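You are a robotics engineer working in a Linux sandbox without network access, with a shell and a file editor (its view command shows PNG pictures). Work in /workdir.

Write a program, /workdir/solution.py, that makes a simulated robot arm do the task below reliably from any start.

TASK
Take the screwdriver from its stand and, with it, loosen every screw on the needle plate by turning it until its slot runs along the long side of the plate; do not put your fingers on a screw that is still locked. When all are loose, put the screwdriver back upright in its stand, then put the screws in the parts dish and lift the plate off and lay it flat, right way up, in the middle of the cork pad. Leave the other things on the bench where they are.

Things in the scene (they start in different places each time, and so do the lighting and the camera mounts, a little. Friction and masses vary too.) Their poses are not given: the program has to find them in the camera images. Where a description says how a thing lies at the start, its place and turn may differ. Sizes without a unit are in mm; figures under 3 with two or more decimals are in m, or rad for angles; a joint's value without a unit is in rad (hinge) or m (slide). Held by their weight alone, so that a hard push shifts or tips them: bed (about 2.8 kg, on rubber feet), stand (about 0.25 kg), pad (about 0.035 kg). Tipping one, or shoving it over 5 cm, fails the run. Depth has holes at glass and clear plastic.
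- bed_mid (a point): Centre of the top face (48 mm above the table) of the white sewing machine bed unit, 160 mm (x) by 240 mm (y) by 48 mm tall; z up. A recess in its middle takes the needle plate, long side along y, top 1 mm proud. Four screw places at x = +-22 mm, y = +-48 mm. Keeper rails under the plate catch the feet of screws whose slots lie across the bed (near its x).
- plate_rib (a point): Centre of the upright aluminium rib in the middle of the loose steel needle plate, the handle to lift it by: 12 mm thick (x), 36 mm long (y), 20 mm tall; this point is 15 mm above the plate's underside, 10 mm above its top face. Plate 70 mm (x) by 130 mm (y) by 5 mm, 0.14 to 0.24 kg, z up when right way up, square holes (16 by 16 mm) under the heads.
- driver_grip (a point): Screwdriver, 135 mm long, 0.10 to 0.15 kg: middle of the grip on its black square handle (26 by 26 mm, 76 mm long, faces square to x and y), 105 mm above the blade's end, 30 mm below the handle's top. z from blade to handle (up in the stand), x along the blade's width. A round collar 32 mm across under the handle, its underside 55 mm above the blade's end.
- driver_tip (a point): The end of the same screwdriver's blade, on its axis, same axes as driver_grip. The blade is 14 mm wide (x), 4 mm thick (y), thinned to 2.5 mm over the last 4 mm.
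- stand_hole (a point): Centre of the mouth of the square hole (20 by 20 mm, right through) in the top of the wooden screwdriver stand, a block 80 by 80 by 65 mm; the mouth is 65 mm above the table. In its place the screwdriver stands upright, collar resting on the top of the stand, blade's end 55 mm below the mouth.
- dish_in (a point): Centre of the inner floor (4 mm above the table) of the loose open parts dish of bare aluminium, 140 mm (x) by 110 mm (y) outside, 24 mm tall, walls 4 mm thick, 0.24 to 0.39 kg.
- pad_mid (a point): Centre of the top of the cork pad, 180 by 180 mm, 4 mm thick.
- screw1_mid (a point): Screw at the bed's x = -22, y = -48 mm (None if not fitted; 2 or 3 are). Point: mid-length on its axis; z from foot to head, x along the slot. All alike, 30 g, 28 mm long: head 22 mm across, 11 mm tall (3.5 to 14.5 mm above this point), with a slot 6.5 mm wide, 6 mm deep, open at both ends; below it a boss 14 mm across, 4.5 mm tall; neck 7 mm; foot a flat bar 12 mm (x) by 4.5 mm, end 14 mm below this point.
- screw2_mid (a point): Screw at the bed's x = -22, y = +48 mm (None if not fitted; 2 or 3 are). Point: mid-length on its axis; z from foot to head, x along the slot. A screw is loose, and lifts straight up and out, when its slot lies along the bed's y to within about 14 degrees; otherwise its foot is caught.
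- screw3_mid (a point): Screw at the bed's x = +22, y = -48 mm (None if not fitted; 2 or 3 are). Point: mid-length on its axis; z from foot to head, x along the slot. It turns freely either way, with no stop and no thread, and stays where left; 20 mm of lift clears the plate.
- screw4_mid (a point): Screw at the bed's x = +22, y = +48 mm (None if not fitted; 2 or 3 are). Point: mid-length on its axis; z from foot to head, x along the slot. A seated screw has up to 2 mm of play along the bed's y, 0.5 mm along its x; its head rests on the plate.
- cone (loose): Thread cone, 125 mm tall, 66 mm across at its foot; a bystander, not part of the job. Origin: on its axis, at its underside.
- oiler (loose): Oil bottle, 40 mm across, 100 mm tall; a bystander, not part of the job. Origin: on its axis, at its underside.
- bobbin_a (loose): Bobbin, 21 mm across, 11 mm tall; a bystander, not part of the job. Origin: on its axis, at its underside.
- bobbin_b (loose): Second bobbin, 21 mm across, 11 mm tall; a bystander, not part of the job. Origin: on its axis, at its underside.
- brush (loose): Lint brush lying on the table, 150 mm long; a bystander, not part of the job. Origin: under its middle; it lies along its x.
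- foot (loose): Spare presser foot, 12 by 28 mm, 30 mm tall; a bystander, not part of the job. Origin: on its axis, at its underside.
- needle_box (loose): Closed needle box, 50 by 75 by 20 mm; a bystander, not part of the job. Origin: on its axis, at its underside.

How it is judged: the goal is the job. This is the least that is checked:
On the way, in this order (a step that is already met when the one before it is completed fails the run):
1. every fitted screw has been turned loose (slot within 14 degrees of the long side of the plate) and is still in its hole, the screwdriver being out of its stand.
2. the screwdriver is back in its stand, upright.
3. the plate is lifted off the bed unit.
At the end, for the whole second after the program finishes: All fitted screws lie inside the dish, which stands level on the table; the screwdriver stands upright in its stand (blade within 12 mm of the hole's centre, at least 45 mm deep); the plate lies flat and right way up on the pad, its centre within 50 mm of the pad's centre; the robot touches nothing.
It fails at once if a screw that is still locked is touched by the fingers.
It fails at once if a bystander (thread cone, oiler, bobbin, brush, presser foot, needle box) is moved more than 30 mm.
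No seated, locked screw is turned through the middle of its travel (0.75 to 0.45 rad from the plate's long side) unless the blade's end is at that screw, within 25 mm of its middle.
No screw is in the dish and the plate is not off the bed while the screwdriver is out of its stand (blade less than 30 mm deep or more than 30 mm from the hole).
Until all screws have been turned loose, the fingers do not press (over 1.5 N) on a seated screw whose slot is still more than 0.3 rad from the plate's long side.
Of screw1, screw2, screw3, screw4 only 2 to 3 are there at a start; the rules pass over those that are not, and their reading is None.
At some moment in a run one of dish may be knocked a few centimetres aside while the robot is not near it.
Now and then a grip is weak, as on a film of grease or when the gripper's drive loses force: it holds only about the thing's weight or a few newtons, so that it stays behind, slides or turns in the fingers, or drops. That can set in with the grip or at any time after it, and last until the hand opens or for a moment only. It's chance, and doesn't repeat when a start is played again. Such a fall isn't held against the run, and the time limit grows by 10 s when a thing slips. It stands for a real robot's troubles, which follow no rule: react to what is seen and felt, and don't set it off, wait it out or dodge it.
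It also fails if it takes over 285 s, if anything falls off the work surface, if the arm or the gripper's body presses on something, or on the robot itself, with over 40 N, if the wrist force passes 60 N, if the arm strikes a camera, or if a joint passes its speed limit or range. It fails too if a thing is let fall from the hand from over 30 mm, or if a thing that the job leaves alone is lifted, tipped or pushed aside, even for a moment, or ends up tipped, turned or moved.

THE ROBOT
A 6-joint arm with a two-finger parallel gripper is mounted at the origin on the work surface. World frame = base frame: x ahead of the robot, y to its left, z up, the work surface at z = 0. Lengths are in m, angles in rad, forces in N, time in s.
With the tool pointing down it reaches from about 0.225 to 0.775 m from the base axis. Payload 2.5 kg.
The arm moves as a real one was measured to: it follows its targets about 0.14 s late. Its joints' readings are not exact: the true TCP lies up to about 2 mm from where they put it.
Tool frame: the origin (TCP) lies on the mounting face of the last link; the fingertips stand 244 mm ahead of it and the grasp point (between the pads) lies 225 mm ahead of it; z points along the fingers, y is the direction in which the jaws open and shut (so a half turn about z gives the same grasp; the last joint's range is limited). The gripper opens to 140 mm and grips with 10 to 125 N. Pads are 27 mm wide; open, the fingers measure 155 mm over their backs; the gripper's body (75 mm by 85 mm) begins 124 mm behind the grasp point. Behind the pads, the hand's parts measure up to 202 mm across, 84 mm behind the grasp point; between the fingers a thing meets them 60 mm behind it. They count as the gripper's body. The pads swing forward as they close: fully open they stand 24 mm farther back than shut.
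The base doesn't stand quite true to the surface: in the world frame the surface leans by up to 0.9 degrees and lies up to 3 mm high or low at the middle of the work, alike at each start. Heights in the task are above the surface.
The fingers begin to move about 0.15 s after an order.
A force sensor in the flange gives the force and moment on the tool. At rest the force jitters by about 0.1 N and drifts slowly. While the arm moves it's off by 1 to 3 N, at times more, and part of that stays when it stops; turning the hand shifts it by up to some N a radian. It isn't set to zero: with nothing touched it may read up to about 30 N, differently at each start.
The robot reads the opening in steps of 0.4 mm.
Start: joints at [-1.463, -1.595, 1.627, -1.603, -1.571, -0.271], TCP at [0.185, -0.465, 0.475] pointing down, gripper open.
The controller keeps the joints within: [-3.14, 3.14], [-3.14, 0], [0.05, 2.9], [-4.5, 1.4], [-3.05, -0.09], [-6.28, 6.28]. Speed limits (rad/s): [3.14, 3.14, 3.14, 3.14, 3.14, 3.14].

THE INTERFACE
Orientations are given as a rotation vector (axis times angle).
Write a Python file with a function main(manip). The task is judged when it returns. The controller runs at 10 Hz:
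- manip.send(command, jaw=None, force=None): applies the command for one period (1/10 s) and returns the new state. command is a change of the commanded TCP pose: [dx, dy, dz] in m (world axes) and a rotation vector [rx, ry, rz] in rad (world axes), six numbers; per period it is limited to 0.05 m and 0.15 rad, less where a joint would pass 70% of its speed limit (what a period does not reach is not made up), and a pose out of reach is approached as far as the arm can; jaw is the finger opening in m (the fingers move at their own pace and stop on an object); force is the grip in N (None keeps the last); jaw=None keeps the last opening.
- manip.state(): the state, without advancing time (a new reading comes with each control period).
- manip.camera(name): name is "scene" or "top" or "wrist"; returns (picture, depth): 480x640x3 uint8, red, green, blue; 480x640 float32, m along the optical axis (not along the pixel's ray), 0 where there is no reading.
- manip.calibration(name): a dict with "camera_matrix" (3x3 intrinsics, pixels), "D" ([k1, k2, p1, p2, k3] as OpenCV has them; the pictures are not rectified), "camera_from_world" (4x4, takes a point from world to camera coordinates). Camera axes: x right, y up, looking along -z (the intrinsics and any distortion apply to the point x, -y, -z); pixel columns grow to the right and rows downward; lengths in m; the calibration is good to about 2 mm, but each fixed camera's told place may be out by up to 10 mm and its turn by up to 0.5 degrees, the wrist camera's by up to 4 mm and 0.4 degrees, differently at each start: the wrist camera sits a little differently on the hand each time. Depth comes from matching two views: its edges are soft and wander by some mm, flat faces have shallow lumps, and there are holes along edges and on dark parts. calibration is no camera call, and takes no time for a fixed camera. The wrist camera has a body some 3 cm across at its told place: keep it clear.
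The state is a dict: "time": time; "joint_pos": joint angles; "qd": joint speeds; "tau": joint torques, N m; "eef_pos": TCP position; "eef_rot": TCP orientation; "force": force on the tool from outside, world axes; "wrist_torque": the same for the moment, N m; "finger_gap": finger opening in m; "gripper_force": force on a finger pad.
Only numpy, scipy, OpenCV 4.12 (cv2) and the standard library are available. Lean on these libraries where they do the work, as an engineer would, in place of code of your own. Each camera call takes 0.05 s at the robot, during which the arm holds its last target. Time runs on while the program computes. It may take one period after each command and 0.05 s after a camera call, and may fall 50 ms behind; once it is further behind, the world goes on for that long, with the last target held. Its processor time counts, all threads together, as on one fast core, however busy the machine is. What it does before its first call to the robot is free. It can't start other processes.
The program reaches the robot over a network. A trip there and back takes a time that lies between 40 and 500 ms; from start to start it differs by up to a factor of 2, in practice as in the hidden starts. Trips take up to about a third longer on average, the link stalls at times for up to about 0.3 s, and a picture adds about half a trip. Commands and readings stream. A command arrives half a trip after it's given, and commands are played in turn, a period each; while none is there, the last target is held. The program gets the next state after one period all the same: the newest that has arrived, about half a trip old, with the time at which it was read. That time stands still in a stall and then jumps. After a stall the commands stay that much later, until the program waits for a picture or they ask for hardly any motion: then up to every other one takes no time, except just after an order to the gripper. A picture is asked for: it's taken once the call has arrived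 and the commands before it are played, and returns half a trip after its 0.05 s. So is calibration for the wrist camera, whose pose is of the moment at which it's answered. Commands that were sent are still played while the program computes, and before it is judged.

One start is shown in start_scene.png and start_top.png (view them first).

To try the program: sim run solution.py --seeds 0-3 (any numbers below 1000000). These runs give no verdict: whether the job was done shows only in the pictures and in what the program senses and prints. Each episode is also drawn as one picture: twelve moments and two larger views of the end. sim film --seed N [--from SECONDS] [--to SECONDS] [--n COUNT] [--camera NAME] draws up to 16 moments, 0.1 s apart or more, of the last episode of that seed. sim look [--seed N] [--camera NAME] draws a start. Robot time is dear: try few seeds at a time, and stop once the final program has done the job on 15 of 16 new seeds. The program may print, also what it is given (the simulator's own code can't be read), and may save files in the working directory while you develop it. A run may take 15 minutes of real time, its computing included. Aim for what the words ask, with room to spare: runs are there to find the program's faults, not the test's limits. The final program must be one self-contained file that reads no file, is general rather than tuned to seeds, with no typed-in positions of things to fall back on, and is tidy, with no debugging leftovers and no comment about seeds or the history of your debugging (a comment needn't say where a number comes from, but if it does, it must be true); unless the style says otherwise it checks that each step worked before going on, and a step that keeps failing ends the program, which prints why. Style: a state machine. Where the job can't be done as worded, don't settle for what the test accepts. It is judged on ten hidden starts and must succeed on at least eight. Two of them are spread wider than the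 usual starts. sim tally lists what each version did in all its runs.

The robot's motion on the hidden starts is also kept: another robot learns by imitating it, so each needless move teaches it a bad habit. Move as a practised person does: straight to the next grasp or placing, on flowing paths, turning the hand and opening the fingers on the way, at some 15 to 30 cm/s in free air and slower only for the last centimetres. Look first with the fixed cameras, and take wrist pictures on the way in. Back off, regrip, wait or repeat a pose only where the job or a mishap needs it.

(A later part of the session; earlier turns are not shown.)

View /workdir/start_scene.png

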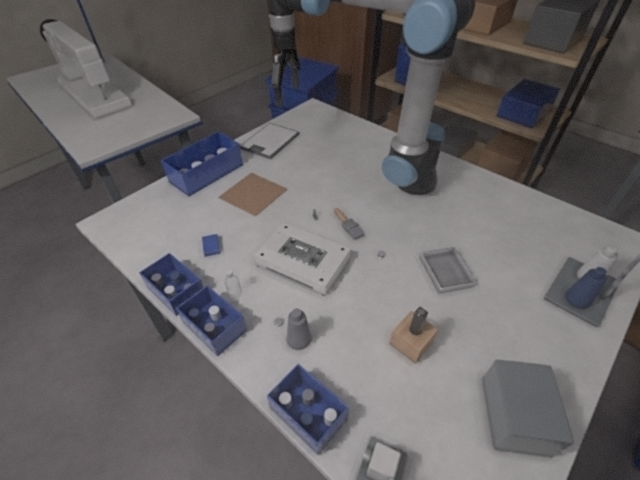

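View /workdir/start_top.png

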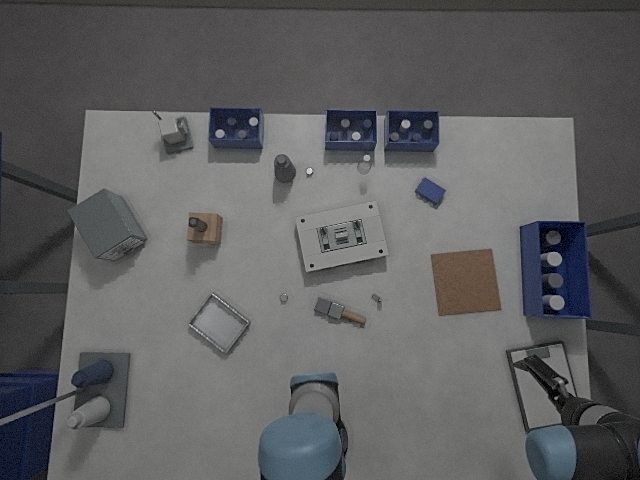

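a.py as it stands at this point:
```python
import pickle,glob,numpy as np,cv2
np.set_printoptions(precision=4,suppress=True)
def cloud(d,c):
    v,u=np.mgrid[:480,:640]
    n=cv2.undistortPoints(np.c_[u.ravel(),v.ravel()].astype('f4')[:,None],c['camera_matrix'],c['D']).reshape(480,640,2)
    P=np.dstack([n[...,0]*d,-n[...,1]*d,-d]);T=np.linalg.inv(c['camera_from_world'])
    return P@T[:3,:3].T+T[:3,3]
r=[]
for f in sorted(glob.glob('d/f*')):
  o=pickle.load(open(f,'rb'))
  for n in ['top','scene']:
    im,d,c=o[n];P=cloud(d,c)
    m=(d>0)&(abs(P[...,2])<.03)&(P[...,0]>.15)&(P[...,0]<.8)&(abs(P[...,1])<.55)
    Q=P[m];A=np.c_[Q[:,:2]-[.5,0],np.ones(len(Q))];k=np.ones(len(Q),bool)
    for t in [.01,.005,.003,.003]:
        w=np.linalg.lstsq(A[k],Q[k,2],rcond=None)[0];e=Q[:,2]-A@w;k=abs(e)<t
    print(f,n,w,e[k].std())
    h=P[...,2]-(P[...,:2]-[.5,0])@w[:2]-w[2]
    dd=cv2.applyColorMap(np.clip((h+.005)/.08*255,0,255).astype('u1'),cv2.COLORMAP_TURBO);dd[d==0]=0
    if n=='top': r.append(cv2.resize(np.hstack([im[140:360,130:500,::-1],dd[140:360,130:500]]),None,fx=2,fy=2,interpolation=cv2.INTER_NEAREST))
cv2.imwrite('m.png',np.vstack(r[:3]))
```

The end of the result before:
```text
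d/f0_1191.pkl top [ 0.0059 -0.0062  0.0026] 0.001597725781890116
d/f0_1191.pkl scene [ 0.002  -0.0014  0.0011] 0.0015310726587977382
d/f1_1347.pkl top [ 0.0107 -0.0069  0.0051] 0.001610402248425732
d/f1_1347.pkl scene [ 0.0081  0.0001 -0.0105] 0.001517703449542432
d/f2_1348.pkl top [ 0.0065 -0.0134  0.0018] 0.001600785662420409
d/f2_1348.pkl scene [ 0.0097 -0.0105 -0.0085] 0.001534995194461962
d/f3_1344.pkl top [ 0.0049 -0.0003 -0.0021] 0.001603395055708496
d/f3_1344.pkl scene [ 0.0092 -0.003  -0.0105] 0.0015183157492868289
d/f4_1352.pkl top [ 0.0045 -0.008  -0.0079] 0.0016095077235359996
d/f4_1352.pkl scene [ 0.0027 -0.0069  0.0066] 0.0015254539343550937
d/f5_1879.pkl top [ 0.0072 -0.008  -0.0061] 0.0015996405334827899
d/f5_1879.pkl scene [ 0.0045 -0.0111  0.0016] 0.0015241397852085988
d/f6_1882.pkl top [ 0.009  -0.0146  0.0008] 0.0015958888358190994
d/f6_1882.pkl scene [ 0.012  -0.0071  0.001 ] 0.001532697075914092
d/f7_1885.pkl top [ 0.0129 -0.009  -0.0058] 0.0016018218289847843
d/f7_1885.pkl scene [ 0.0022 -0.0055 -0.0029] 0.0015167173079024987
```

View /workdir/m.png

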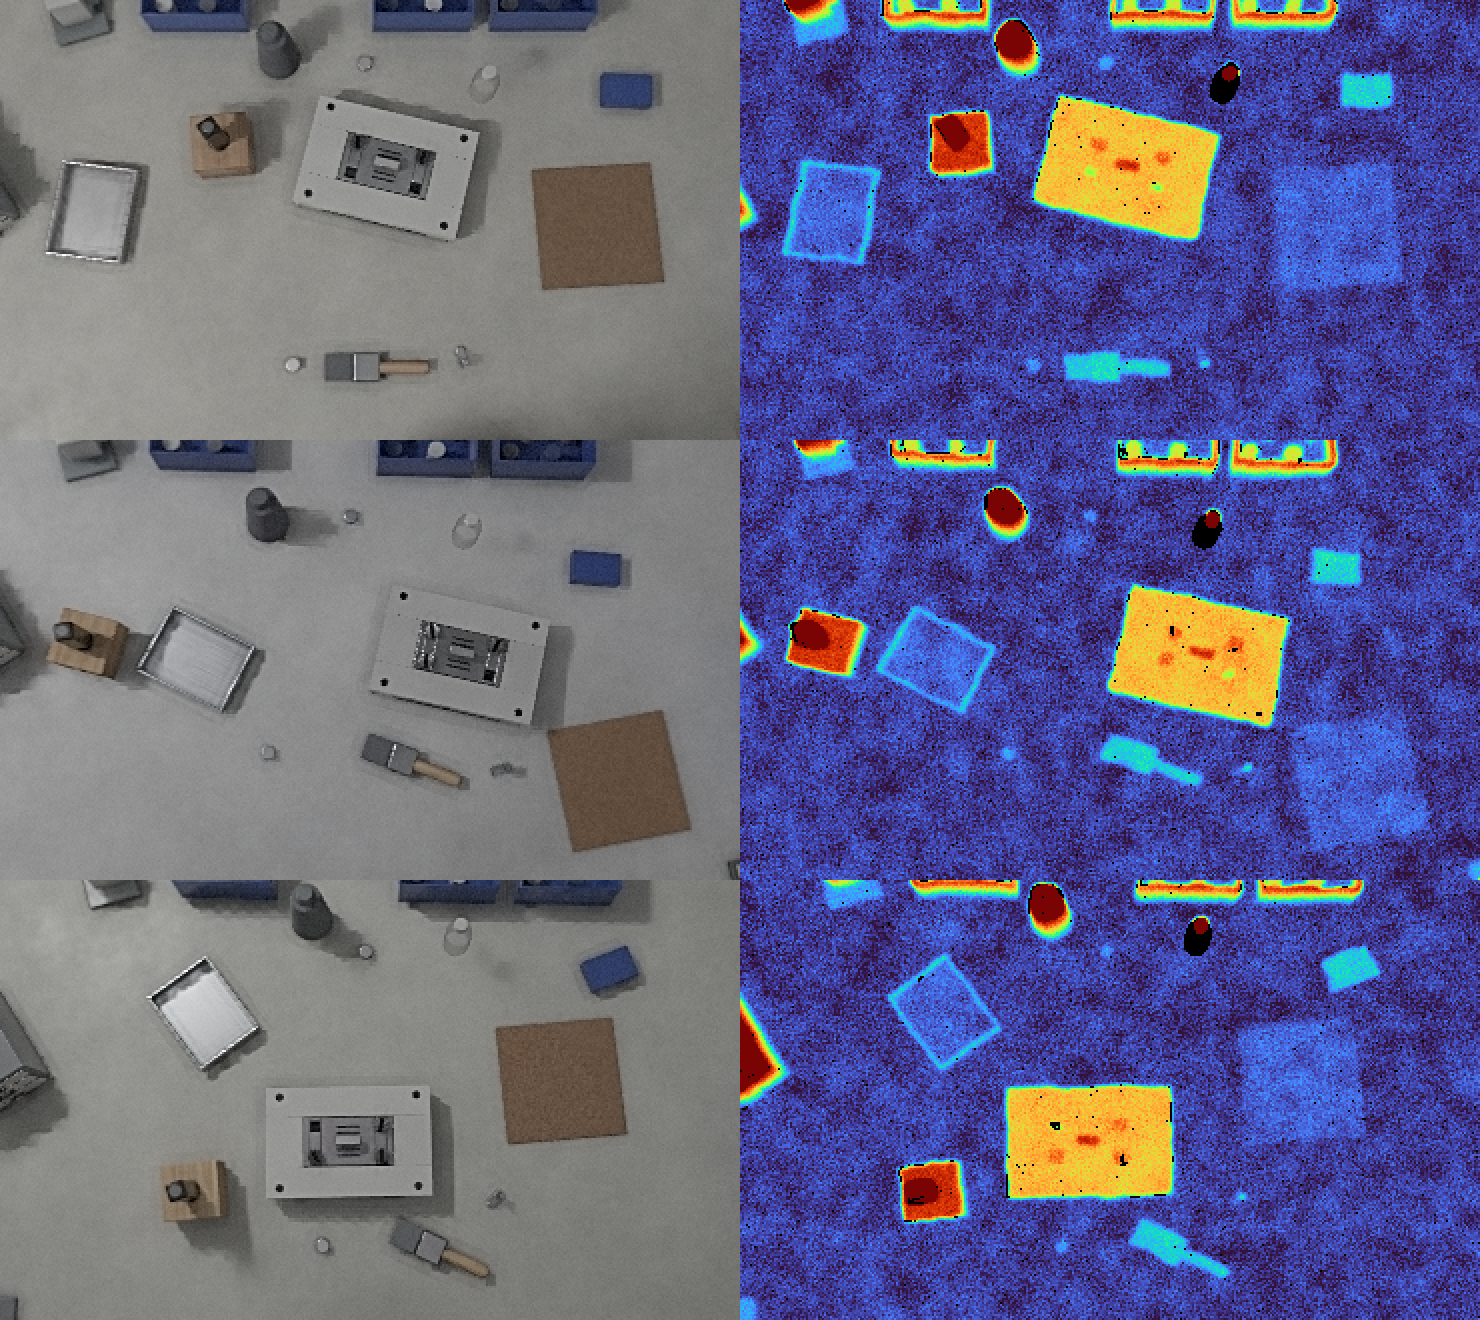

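```bash
cd /workdir; cat > base.py <<'E'
import cv2
import numpy as np
from scipy import ndimage, optimize
from scipy.spatial.transform import Rotation

DT=0.1
def rot2(a):
    return np.array([[np.cos(a), -np.sin(a)], [np.sin(a), np.cos(a)]])
def wrap(a, period=2*np.pi):
    return (a + period/2) % period - period/2
def down(yaw):
    return Rotation.from_euler('z', yaw).as_matrix() @ np.diag([1., -1, -1])
def cloud(d,c):
    v,u=np.mgrid[:480,:640]
    n=cv2.undistortPoints(np.c_[u.ravel(),v.ravel()].astype('f4')[:,None],c['camera_matrix'],c['D']).reshape(480,640,2)
    P=np.dstack([n[...,0]*d,-n[...,1]*d,-d]);T=np.linalg.inv(c['camera_from_world'])
    return P@T[:3,:3].T+T[:3,3]
def survey(im,d,c):
    P=cloud(d,c)
    W=(d>0)&(P[...,0]>.15)&(P[...,0]<.85)&(abs(P[...,1])<.6)
    m=W&(abs(P[...,2])<.03)
    Q=P[m][::5];A=np.c_[Q[:,:2]-[.5,0],np.ones(len(Q))];k=np.ones(len(Q),bool)
    for t in [.01,.005,.003,.003]:
        w=np.linalg.lstsq(A[k],Q[k,2],rcond=None)[0];e=Q[:,2]-A@w;k=abs(e)<t
    h=P[...,2]-(P[...,:2]-[.5,0])@w[:2]-w[2]
    hsv=cv2.cvtColor(cv2.blur(im,(3,3)),cv2.COLOR_RGB2HSV)
    wood=(hsv[...,0]<25)&(hsv[...,1]>60)
    def rect(mask,size):
        n,l=cv2.connectedComponents(cv2.morphologyEx(mask.astype('u1'),cv2.MORPH_CLOSE,np.ones((3,3))))
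        best=[]
        for i in range(1,n):
            q=P[(l==i)&mask][:,:2]
            if len(q)<100: continue
            c,s,a=cv2.minAreaRect(q.astype('f4'));a=np.radians(a)
            if s[0]>s[1]: s=s[::-1];a+=np.pi/2
            best.append((abs(np.array(s)-size).sum(),np.array(c),wrap(a,np.pi)))
        return min(best,key=lambda b:b[0])
    return dict(bed=rect(W&(h>.038)&(h<.075),(.16,.24)),stand=rect(W&wood&(h>.055)&(h<.075),(.08,.08)),pad=rect(W&wood&(h<.012),(.18,.18)))
class Arm:
    def __init__(s,m):
        s.m=m;s.s=m.state();s.p=s.s['eef_pos'].copy();s.R=Rotation.from_rotvec(s.s['eef_rot']);s.log=[]
    def step(s,p,R,jaw=None,force=None):
        s.s=s.m.send(np.r_[p-s.p,(R*s.R.inv()).as_rotvec()],jaw,force);s.p=np.array(p);s.R=R
        s.log.append((s.p,R.as_rotvec(),s.s))
    def go(s,p,R,v=.25,jaw=None,force=None):
        p=np.array(p);R=Rotation.from_matrix(R);p0=s.p;R0=s.R;r=(R*R0.inv()).as_rotvec()
        n=int(max(np.linalg.norm(p-p0)/v,np.linalg.norm(r)/1.2)*15)+3
        for i in range(1,n+1):
            u=i/n;u=u*u*(3-2*u);s.step(p0+u*(p-p0),Rotation.from_rotvec(r*u)*R0,jaw,force)
    def hold(s,n,jaw=None,force=None):
        for i in range(n): s.step(s.p,s.R,jaw,force)
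E
cat > p1b.py <<'E'
import pickle,os
def main(m):
    np.set_printoptions(precision=4,suppress=True)
    o={}
    def pic(k,n='wrist'):
        a.hold(3);o[k]=(*m.camera(n),m.calibration(n),m.state())
    a=Arm(m)
    pic('top','top');pic('start');S=survey(*o['top'][:3]);print(S)
    b=S['bed'][1];st=S['stand'][1];by=S['bed'][2]
    a.go([*b,.40],down(by),jaw=.06);pic('bed_hi')
    a.go([*b,.335],down(by));pic('bed_lo')
    a.go([*b,.45],down(by))
    a.go([*st,.43],down(by));pic('stand')
    a.hold(8,jaw=0);pic('shut');a.hold(5,jaw=.026);pic('j26')
    o['log']=a.log
    pickle.dump(o,open('/workdir/d/w_%d.pkl'%(b[0]*1e4),'wb'))
E
cat base.py p1b.py > p1.py; sim run p1.py --seeds 0-3; cat > a.py <<E
import pickle,glob,numpy as np,cv2
r=[]
for f in sorted(glob.glob('d/w_*'))[:3]:
    o=pickle.load(open(f,'rb'))
    r.append(np.hstack([o[k][0][...,::-1] for k in ['bed_lo','stand','j26']]))
cv2.imwrite('m.png',np.vstack(r))
E
python3 a.py
```

View /workdir/m.png

```text
seed 0: ran (13.66 s, 0.08 s of it while the program computed)
  peaks (forces smoothed over 0.04 s; joint_speed as a share of its limit): {'wrist_N': 0.84, 'joint_speed': 0.17}
  printed:
    {'bed': (np.float64(0.00478923916816712), array([ 0.6188, -0.0144]), np.float64(-0.25454853225724516)), 'stand': (np.float64(0.005020849406719208), array([0.6534, 0.2243]), np.float64(-1.4792031678525612)), 'pad': (np.float64(0.007944152355194078), array([ 0.5356, -0.3252]), np.float64(0.04491833136149759))}
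seed 1: ran (13.78 s, 0.08 s of it while the program computed)
  peaks (forces smoothed over 0.04 s; joint_speed as a share of its limit): {'wrist_N': 0.83, 'joint_speed': 0.21}
  printed:
    {'bed': (np.float64(0.0018403738737106379), array([0.4337, 0.1203]), np.float64(0.23549935709882863)), 'stand': (np.float64(0.003927338719367984), array([0.5149, 0.346 ]), np.float64(0.2638240227283686)), 'pad': (np.float64(0.00775229990482329), array([ 0.4618, -0.1893]), np.float64(0.06081322107412146))}
seed 2: ran (14.78 s, 0.08 s of it while the program computed)
  peaks (forces smoothed over 0.04 s; joint_speed as a share of its limit): {'wrist_N': 0.83, 'joint_speed': 0.16}
  printed:
    {'bed': (np.float64(0.0026936143636703547), array([ 0.5551, -0.1214]), np.float64(-0.2173184723243189)), 'stand': (np.float64(0.005551095902919773), array([0.5606, 0.4223]), np.float64(-0.2321826396324873)), 'pad': (np.float64(0.008958280682563768), array([ 0.3761, -0.3615]), np.float64(0.1935507749255274))}
seed 3: ran (13.64 s, 0.08 s of it while the program computed)
  peaks (forces smoothed over 0.04 s; joint_speed as a share of its limit): {'wrist_N': 0.82, 'joint_speed': 0.2}
  printed:
    {'bed': (np.float64(0.001696853041648877), array([0.4568, 0.0631]), np.float64(0.049999946488180624)), 'stand': (np.float64(0.013111259639263156), array([0.3794, 0.285 ]), np.float64(0.13150882541990305)), 'pad': (np.float64(0.006125182509422289), array([ 0.559 , -0.2538]), np.float64(0.10278926293497492))}
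seed 0 drawn, picture: /workdir/pics/film_12_0.png
seed 1 drawn, picture: /workdir/pics/film_12_1.png
seed 2 drawn, picture: /workdir/pics/film_12_2.png
seed 3 drawn, picture: /workdir/pics/film_12_3.png
4 run
```

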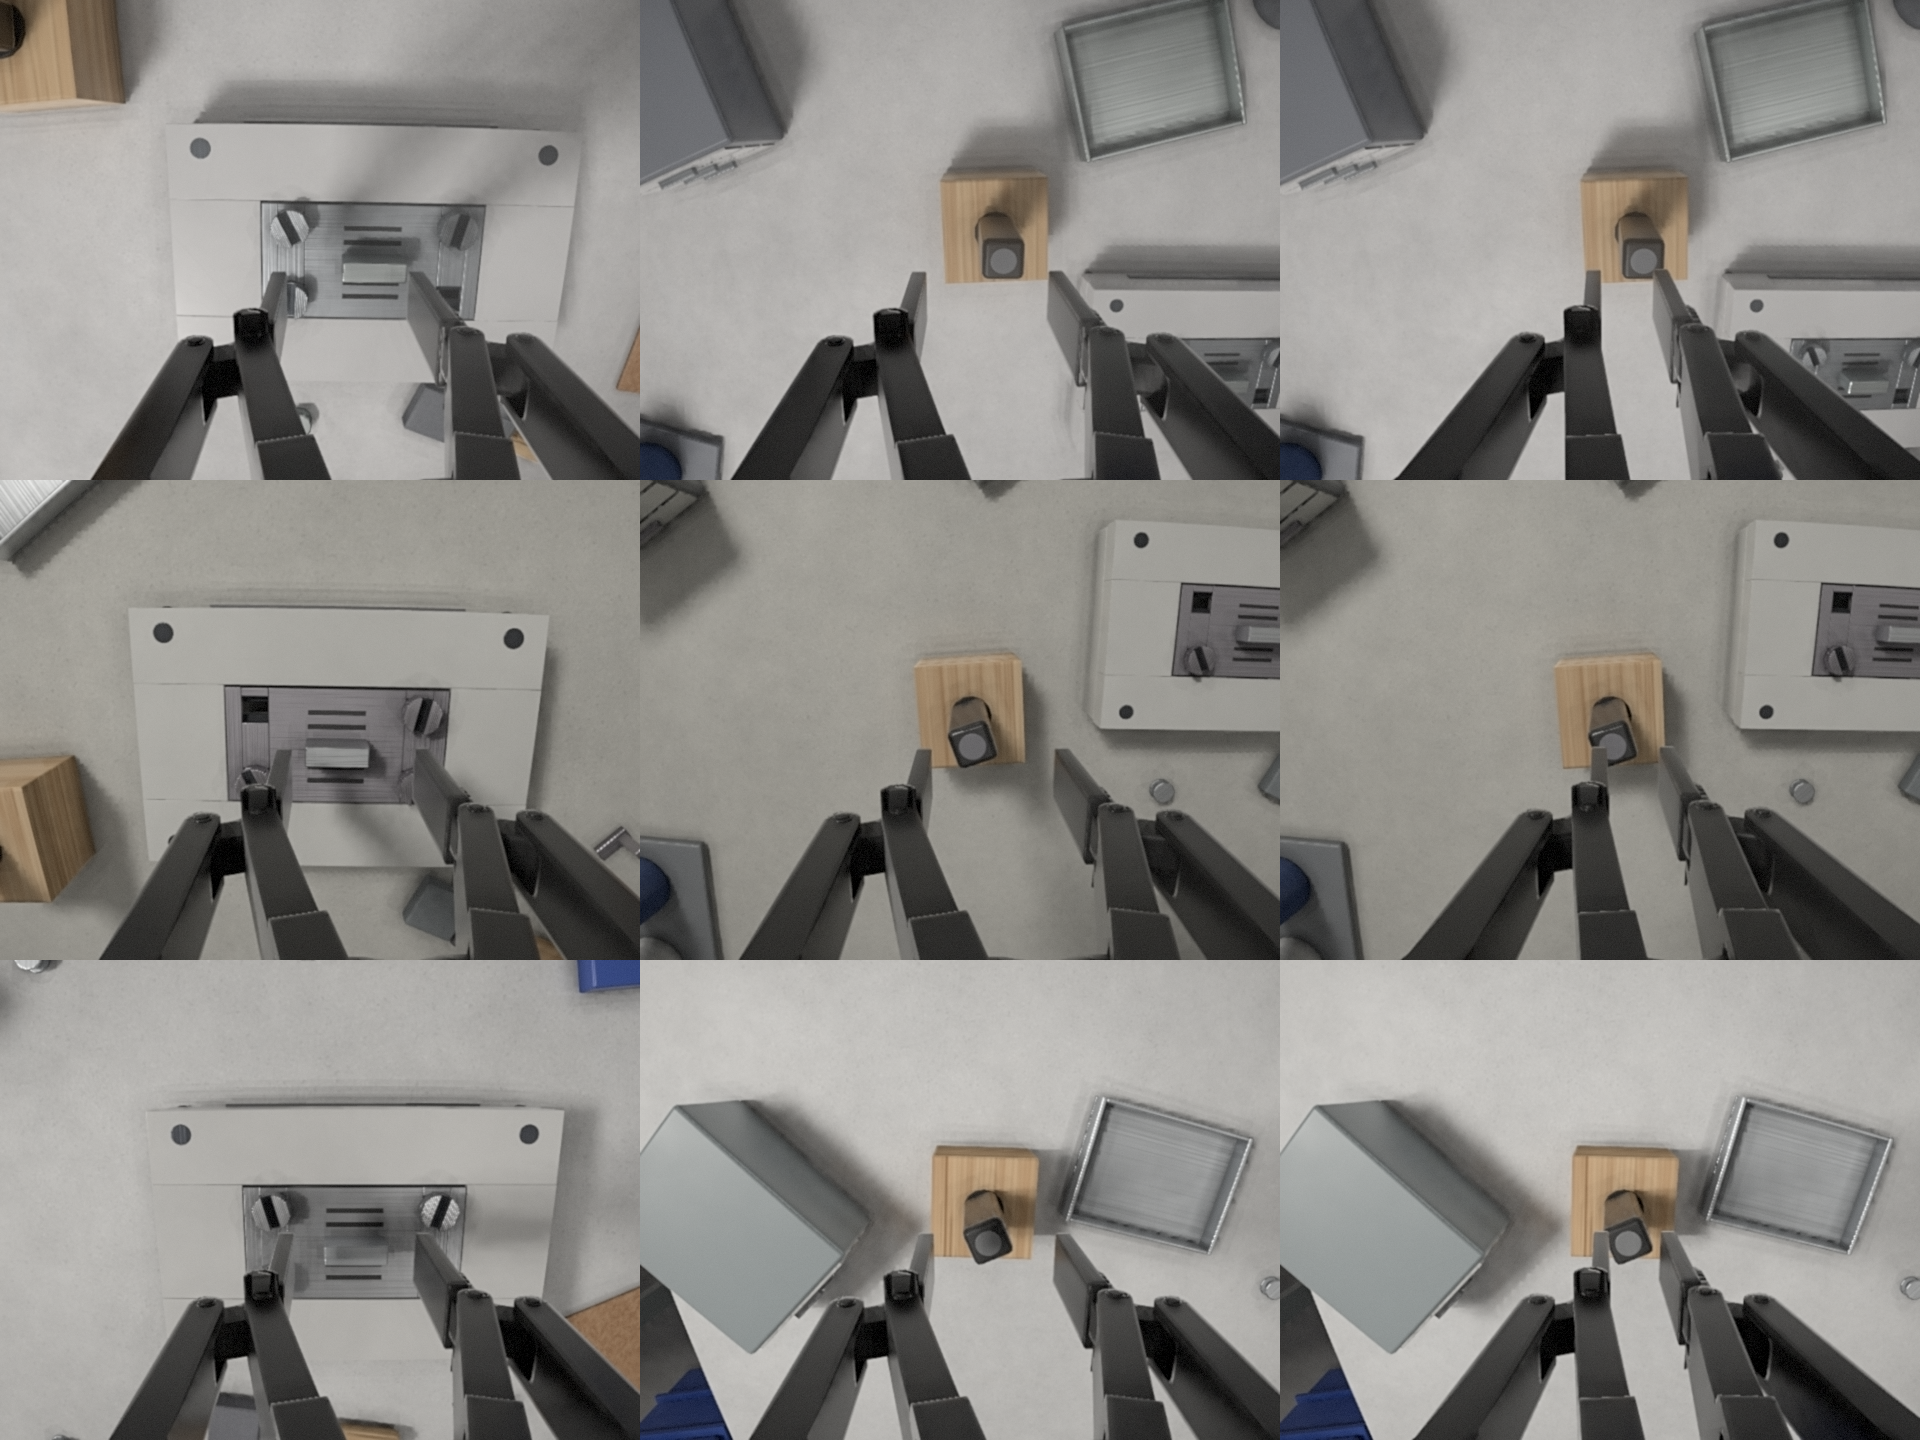

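```bash
cd /workdir; cat > a.py <<E
import pickle,glob,numpy as np,cv2
from base import *
np.set_printoptions(precision=4,suppress=True,linewidth=200)
r=[]
def hm(o,lo,hi):
    P=cloud(o[1],o[2]);dd=cv2.applyColorMap(np.clip((P[...,2]-lo)/(hi-lo)*255,0,255).astype('u1'),cv2.COLORMAP_TURBO);dd[o[1]==0]=0;return dd
z=lambda a:cv2.resize(a,None,fx=2.5,fy=2.5,interpolation=cv2.INTER_CUBIC)
for f in sorted(glob.glob('d/w_*')):
    o=pickle.load(open(f,'rb'))
    b=o['bed_lo'];s=o['stand']
    r.append(np.hstack([z(b[0][190:330,220:490,::-1]),z(hm(b,.035,.075)[190:330,220:490]),z(s[0][180:320,290:410,::-1]),z(hm(s,.06,.16)[180:320,290:410])]))
    print(f,[o[k][3]['finger_gap'] for k in ['stand','shut','j26']])
cv2.imwrite('m.png',np.vstack(r))
for p,r,s in o['log'][:110]: print(round(s['time'],2),p,(s['eef_pos']-p)*1000,s['force'],s['finger_gap'])
E
python3 a.py
```

View /workdir/m.png

```text
d/w_4337.pkl [0.05983, 0.0, 0.025862]
d/w_4567.pkl [0.05983, 0.0, 0.025862]
d/w_5551.pkl [0.05983, 0.0, 0.025862]
d/w_6188.pkl [0.05983, 0.0, 0.025862]
0.06 [ 0.1849 -0.4646  0.4751] [0.0012 0.0001 0.    ] [ 2.5467  4.4721 -7.3477] 0.140118
0.17 [ 0.1849 -0.4646  0.4751] [0. 0. 0.] [ 2.5897  4.4595 -7.3753] 0.140118
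0.27 [ 0.1849 -0.4646  0.4751] [0. 0. 0.] [ 2.4722  4.3426 -7.4121] 0.140118
0.53 [ 0.1849 -0.4646  0.4751] [0. 0. 0.] [ 2.4544  4.4077 -7.4984] 0.140118
0.63 [ 0.1849 -0.4646  0.4751] [0. 0. 0.] [ 2.4502  4.4318 -7.4788] 0.140118
0.72 [ 0.1849 -0.4646  0.4751] [0.0056 0.0022 0.    ] [ 2.5062  4.3509 -7.4495] 0.140118
1.16 [ 0.1857 -0.4637  0.475 ] [-0.8    -0.83    0.1385] [ 2.4691  4.2598 -7.4762] 0.140118
1.27 [ 0.1881 -0.4613  0.4746] [-2.9367 -3.0572  0.5041] [ 2.5141  4.3826 -7.4486] 0.140118
1.37 [ 0.1919 -0.4573  0.4739] [-5.7676 -5.9896  0.99  ] [ 1.9318  4.905  -7.8503] 0.123906
1.46 [ 0.1971 -0.452   0.473 ] [-8.9082 -9.265   1.5141] [ 2.203   3.996  -8.2199] 0.101132
1.56 [ 0.2036 -0.4452  0.4719] [-11.8098 -12.2876   1.9995] [ 1.2182  4.4534 -7.6067] 0.076042
1.67 [ 0.2113 -0.4372  0.4705] [-14.0667 -14.6634   2.4088] [ 2.3482  4.1725 -7.6977] 0.060216
1.77 [ 0.2201 -0.428   0.469 ] [-16.5135 -17.243    2.8566] [ 1.6692  5.4107 -8.4061] 0.05983
1.87 [ 0.23   -0.4177  0.4673] [-18.7897 -19.6476   3.2629] [ 2.1559  4.2555 -7.5701] 0.05983
1.97 [ 0.2409 -0.4064  0.4654] [-20.8982 -21.8795   3.6435] [ 2.5419  3.769  -7.7541] 0.05983
2.07 [ 0.2527 -0.3942  0.4634] [-22.8417 -23.943    3.9853] [ 1.6214  3.5465 -8.114 ] 0.05983
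2.17 [ 0.2653 -0.3812  0.4612] [-24.6095 -25.8331   4.2944] [ 0.9551  4.4086 -8.0296] 0.05983
2.27 [ 0.2786 -0.3673  0.4589] [-26.2121 -27.5488   4.5889] [ 0.9193  4.8649 -6.7192] 0.05983
2.37 [ 0.2926 -0.3528  0.4565] [-27.6469 -29.0938   4.846 ] [ 0.4935  4.268  -8.1802] 0.05983
2.47 [ 0.3072 -0.3377  0.4539] [-28.9263 -30.4661   5.063 ] [ 1.0995  4.738  -7.3847] 0.05983
2.56 [ 0.3222 -0.3221  0.4513] [-31.2145 -32.885    5.4721] [ 0.9011  4.3325 -6.8828] 0.05983
2.67 [ 0.3376 -0.3061  0.4487] [-30.9779 -32.6869   5.4254] [ 0.7254  4.5497 -7.8487] 0.05983
2.77 [ 0.3534 -0.2897  0.4459] [-31.7602 -33.5327   5.5659] [ 1.8207  6.0247 -8.8341] 0.05983
2.86 [ 0.3694 -0.2731  0.4432] [-33.676  -35.5612   5.9216] [ 0.3874  3.7233 -7.1847] 0.05983
2.97 [ 0.3856 -0.2563  0.4404] [-32.8386 -34.7134   5.7615] [ 0.8723  4.867  -6.7493] 0.05983
3.06 [ 0.4019 -0.2395  0.4375] [-34.4608 -36.4429   6.0244] [ 0.8392  4.4057 -6.3528] 0.05983
3.17 [ 0.4181 -0.2226  0.4347] [-33.2629 -35.1914   5.8412] [-0.4873  4.1817 -8.3655] 0.05983
3.27 [ 0.4343 -0.2058  0.4319] [-33.2311 -35.1576   5.8533] [ 0.2045  4.001  -6.5649] 0.05983
3.37 [ 0.4503 -0.1892  0.4292] [-33.0309 -34.9524   5.8232] [-0.513   2.7612 -7.716 ] 0.05983
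3.47 [ 0.4661 -0.1729  0.4264] [-32.6623 -34.5644   5.7731] [-0.7884  4.3382 -7.3854] 0.05983
3.56 [ 0.4815 -0.1568  0.4238] [-33.4538 -35.3669   5.9166] [ 0.1866  2.3086 -8.2168] 0.05983
3.66 [ 0.4966 -0.1412  0.4212] [-32.7257 -34.599    5.799 ] [-1.5593  3.4993 -8.3449] 0.05983
3.76 [ 0.5111 -0.1261  0.4186] [-31.8249 -33.6297   5.648 ] [-0.2603  3.6641 -6.6163] 0.05983
3.87 [ 0.5251 -0.1116  0.4162] [-29.5146 -31.2      5.2523] [-0.3295  4.251  -8.0346] 0.05983
3.96 [ 0.5384 -0.0978  0.4139] [-29.494  -31.1454   5.252 ] [-1.5438  4.6081 -7.8248] 0.05983
4.06 [ 0.551  -0.0847  0.4117] [-28.0656 -29.6211   4.9995] [-1.0923  3.4438 -6.2552] 0.05983
4.17 [ 0.5628 -0.0725  0.4097] [-25.3742 -26.7786   4.521 ] [-1.6584  2.2663 -7.6262] 0.05983
4.27 [ 0.5737 -0.0612  0.4078] [-23.6616 -24.9536   4.2202] [-1.1697  2.6644 -7.1757] 0.05983
4.37 [ 0.5836 -0.0509  0.4061] [-21.7774 -22.9463   3.8769] [-2.6169  3.7731 -8.2441] 0.05983
4.46 [ 0.5924 -0.0417  0.4046] [-20.6023 -21.6732   3.6514] [-0.7412  4.0154 -8.0857] 0.05983
4.56 [ 0.6002 -0.0337  0.4032] [-18.2989 -19.2315   3.2375] [-1.1387  4.645  -8.416 ] 0.05983
4.67 [ 0.6067 -0.027   0.4021] [-15.12   -15.8806   2.6694] [-1.8563  2.5105 -8.2799] 0.05983
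4.77 [ 0.6118 -0.0216  0.4012] [-12.5731 -13.1751   2.2   ] [-2.7489  2.1982 -7.4653] 0.05983
4.87 [ 0.6157 -0.0177  0.4005] [ -9.8474 -10.3054   1.7123] [-1.7732  2.7167 -7.4497] 0.05983
4.97 [ 0.618  -0.0152  0.4001] [-6.9523 -7.2638  1.1912] [-1.9022  3.2201 -7.3043] 0.05983
5.07 [ 0.6188 -0.0144  0.4   ] [-3.9004 -4.0546  0.6799] [-1.707   2.7246 -8.1914] 0.05983
5.16 [ 0.6188 -0.0144  0.4   ] [-1.621  -1.6816  0.2521] [-2.9034  2.7059 -8.2187] 0.05983
5.27 [ 0.6188 -0.0144  0.4   ] [-0.4007 -0.4047  0.0281] [-1.9569  2.6211 -7.2341] 0.05983
5.37 [ 0.6188 -0.0144  0.4   ] [-0.0939 -0.0934 -0.0028] [-2.0907  3.088  -7.3502] 0.05983
5.71 [ 0.6188 -0.0144  0.3952] [0.0009 0.0027 4.8119] [-2.1914  2.9675 -7.3865] 0.05983
5.81 [ 0.6188 -0.0144  0.3831] [ 0.0116  0.0001 15.7576] [-2.0168  3.4332 -6.9718] 0.05983
5.91 [ 0.6188 -0.0144  0.3675] [ 0.0496 -0.003  26.0442] [-1.6291  2.7672 -6.1447] 0.05983
6.01 [ 0.6188 -0.0144  0.3519] [ 0.1241 -0.0214 30.7348] [-1.6752  4.152  -6.2425] 0.05983
6.1 [ 0.6188 -0.0144  0.3398] [ 0.1738 -0.0336 29.6102] [-1.5796  4.1165 -6.6731] 0.05983
6.21 [ 0.6188 -0.0144  0.335 ] [ 0.1566 -0.0356 18.6098] [-2.5233  2.598  -7.1476] 0.05983
6.31 [ 0.6188 -0.0144  0.335 ] [ 0.076  -0.0232  7.4559] [-2.8212  2.9838 -7.8956] 0.05983
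6.41 [ 0.6188 -0.0144  0.335 ] [ 0.047  -0.0173  1.9791] [-1.8552  3.2361 -7.667 ] 0.05983
6.51 [ 0.6188 -0.0144  0.335 ] [ 0.0121 -0.0087  0.4081] [-2.4768  3.151  -7.1647] 0.05983
6.86 [ 0.6188 -0.0144  0.3389] [ 0.0029  0.001  -3.9408] [-2.2821  3.4441 -7.0852] 0.05983
6.96 [ 0.6188 -0.0144  0.3495] [ -0.0094  -0.0034 -13.625 ] [-2.3653  3.227  -7.4161] 0.05983
7.06 [ 0.6188 -0.0144  0.3648] [  0.0057  -0.0072 -24.3887] [-2.3546  3.2672 -8.0244] 0.05983
7.16 [ 0.6188 -0.0144  0.383 ] [  0.0857  -0.0269 -32.6215] [-1.451   4.4011 -6.8493] 0.05983
7.26 [ 0.6188 -0.0144  0.402 ] [  0.1881  -0.0509 -37.2376] [-2.0892  4.0497 -8.7281] 0.05983
7.36 [ 0.6188 -0.0144  0.4202] [  0.2679  -0.0643 -37.9926] [-1.5354  3.3656 -7.4093] 0.05983
7.46 [ 0.6188 -0.0144  0.4355] [  0.299   -0.0707 -34.8464] [-2.0522  4.5007 -7.6939] 0.05983
7.55 [ 0.6188 -0.0144  0.4461] [  0.2778  -0.0592 -29.1727] [-1.1387  3.8409 -7.8304] 0.05983
7.66 [ 0.6188 -0.0144  0.45  ] [  0.1918  -0.0443 -16.8145] [-2.2875  3.0765 -7.4868] 0.05983
7.76 [ 0.6191 -0.012   0.4498] [-0.2569 -2.3936 -6.3084] [-2.0127  3.8144 -6.713 ] 0.05983
7.85 [ 0.6201 -0.0053  0.4492] [-1.2278 -8.667  -1.1698] [-1.5747  3.1118 -6.9553] 0.05983
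7.95 [0.6217 0.0053 0.4484] [ -2.3908 -16.6016   0.9748] [-2.2181  2.8503 -7.3295] 0.05983
8.06 [0.6237 0.019  0.4472] [ -3.3568 -23.4992   1.8918] [-1.7538  3.0214 -7.8704] 0.05983
8.16 [0.626  0.0354 0.4458] [ -4.2219 -29.7453   2.4791] [-2.6551  2.3693 -7.5345] 0.05983
8.25 [0.6287 0.0538 0.4443] [ -5.0888 -36.0392   3.0203] [-1.8968  1.8279 -7.3702] 0.05983
8.35 [0.6316 0.0737 0.4426] [ -5.6318 -40.1213   3.3716] [-2.8955  1.3873 -6.8271] 0.05983
8.46 [0.6346 0.0945 0.4409] [ -5.7685 -41.3839   3.4952] [-2.5908  2.8133 -7.0142] 0.05983
8.56 [0.6376 0.1155 0.4391] [ -5.9309 -42.8552   3.5878] [-2.1427  2.1272 -7.4056] 0.05983
8.66 [0.6407 0.1362 0.4374] [ -5.9623 -43.1269   3.6491] [-1.96    0.8821 -8.5752] 0.05983
8.75 [0.6435 0.1561 0.4357] [ -6.073  -43.9184   3.722 ] [-0.6415  3.4322 -7.177 ] 0.05983
8.86 [0.6462 0.1745 0.4342] [ -5.5145 -40.0187   3.3989] [-2.688   2.979  -8.7353] 0.05983
8.96 [0.6486 0.1909 0.4328] [ -5.0532 -36.6572   3.118 ] [-2.5272  1.7601 -7.5952] 0.05983
9.06 [0.6506 0.2047 0.4316] [ -4.4253 -32.0662   2.7159] [-3.2022  2.5405 -7.1331] 0.05983
9.15 [0.6521 0.2152 0.4308] [ -3.8179 -27.5454   2.3237] [-1.3043  3.4107 -7.0763] 0.05983
9.26 [0.6531 0.222  0.4302] [ -2.6801 -19.266    1.6079] [-1.7455  3.2043 -7.0418] 0.05983
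9.36 [0.6534 0.2243 0.43  ] [ -1.5704 -11.0573   0.9478] [-1.3816  4.0519 -7.6427] 0.05983
9.45 [0.6534 0.2243 0.43  ] [-0.67   -4.6339  0.3394] [-2.0599  3.4907 -7.1429] 0.05983
9.56 [0.6534 0.2243 0.43  ] [-0.1806 -1.0991  0.042 ] [-1.676   3.1996 -7.6402] 0.05983
9.66 [0.6534 0.2243 0.43  ] [-0.0466 -0.2408 -0.0201] [-1.9775  2.5051 -7.4115] 0.05983
10.03 [0.6534 0.2243 0.43  ] [ 0.0022  0.0038 -0.0016] [-2.0632  2.5533 -7.652 ] 0.05983
10.13 [0.6534 0.2243 0.43  ] [ 0.0011  0.0025 -0.0028] [-1.9801  2.3731 -7.4511] 0.05983
10.22 [0.6534 0.2243 0.43  ] [-0.0008  0.0022  0.0065] [-2.1074  2.6439 -7.3828] 0.045934
10.33 [0.6534 0.2243 0.43  ] [ 0.0023  0.0026 -0.0016] [-2.0139  2.555  -7.5257] 0.018914
10.43 [0.6534 0.2243 0.43  ] [ 0.0023  0.0026 -0.0016] [-2.0046  2.3676 -7.4724] 0.000386
10.53 [0.6534 0.2243 0.43  ] [ 0.0011  0.0025 -0.0028] [-1.979   2.561  -7.4641] 0.0
10.63 [0.6534 0.2243 0.43  ] [ 0.0023  0.0026 -0.0016] [-2.0552  2.471  -7.2454] 0.0
10.72 [0.6534 0.2243 0.43  ] [ 0.0023  0.0026 -0.0016] [-2.194   2.3662 -7.5194] 0.0
10.82 [0.6534 0.2243 0.43  ] [ 0.001   0.0025 -0.0075] [-2.047   2.4148 -7.4421] 0.0
10.93 [0.6534 0.2243 0.43  ] [ 0.0023  0.0026 -0.0016] [-1.9511  2.4125 -7.5007] 0.0
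11.03 [0.6534 0.2243 0.43  ] [ 0.0023  0.0026 -0.0016] [-2.1218  2.4661 -7.3268] 0.0
11.38 [0.6534 0.2243 0.43  ] [ 0.0011  0.0025 -0.0028] [-2.0928  2.3269 -7.5552] 0.0
11.48 [0.6534 0.2243 0.43  ] [ 0.0038 -0.0054 -0.0028] [-2.0969  2.5918 -7.4412] 0.0
11.58 [0.6534 0.2243 0.43  ] [ 0.0023  0.0026 -0.0016] [-2.0147  2.4389 -7.452 ] 0.016212
11.68 [0.6534 0.2243 0.43  ] [ 0.005  -0.0052 -0.0016] [-2.1389  2.2753 -7.4146] 0.025862
11.78 [0.6534 0.2243 0.43  ] [ 0.0011  0.0025 -0.0028] [-1.9155  2.585  -7.3188] 0.025862
11.88 [0.6534 0.2243 0.43  ] [ 0.0023  0.0026 -0.0016] [-2.1438  2.5178 -7.4009] 0.025862
11.97 [0.6534 0.2243 0.43  ] [ 0.0023  0.0026 -0.0016] [-1.992   2.3232 -7.4874] 0.025862
12.08 [0.6534 0.2243 0.43  ] [ 0.0022  0.0038 -0.0016] [-2.0988  2.4463 -7.3263] 0.025862
```

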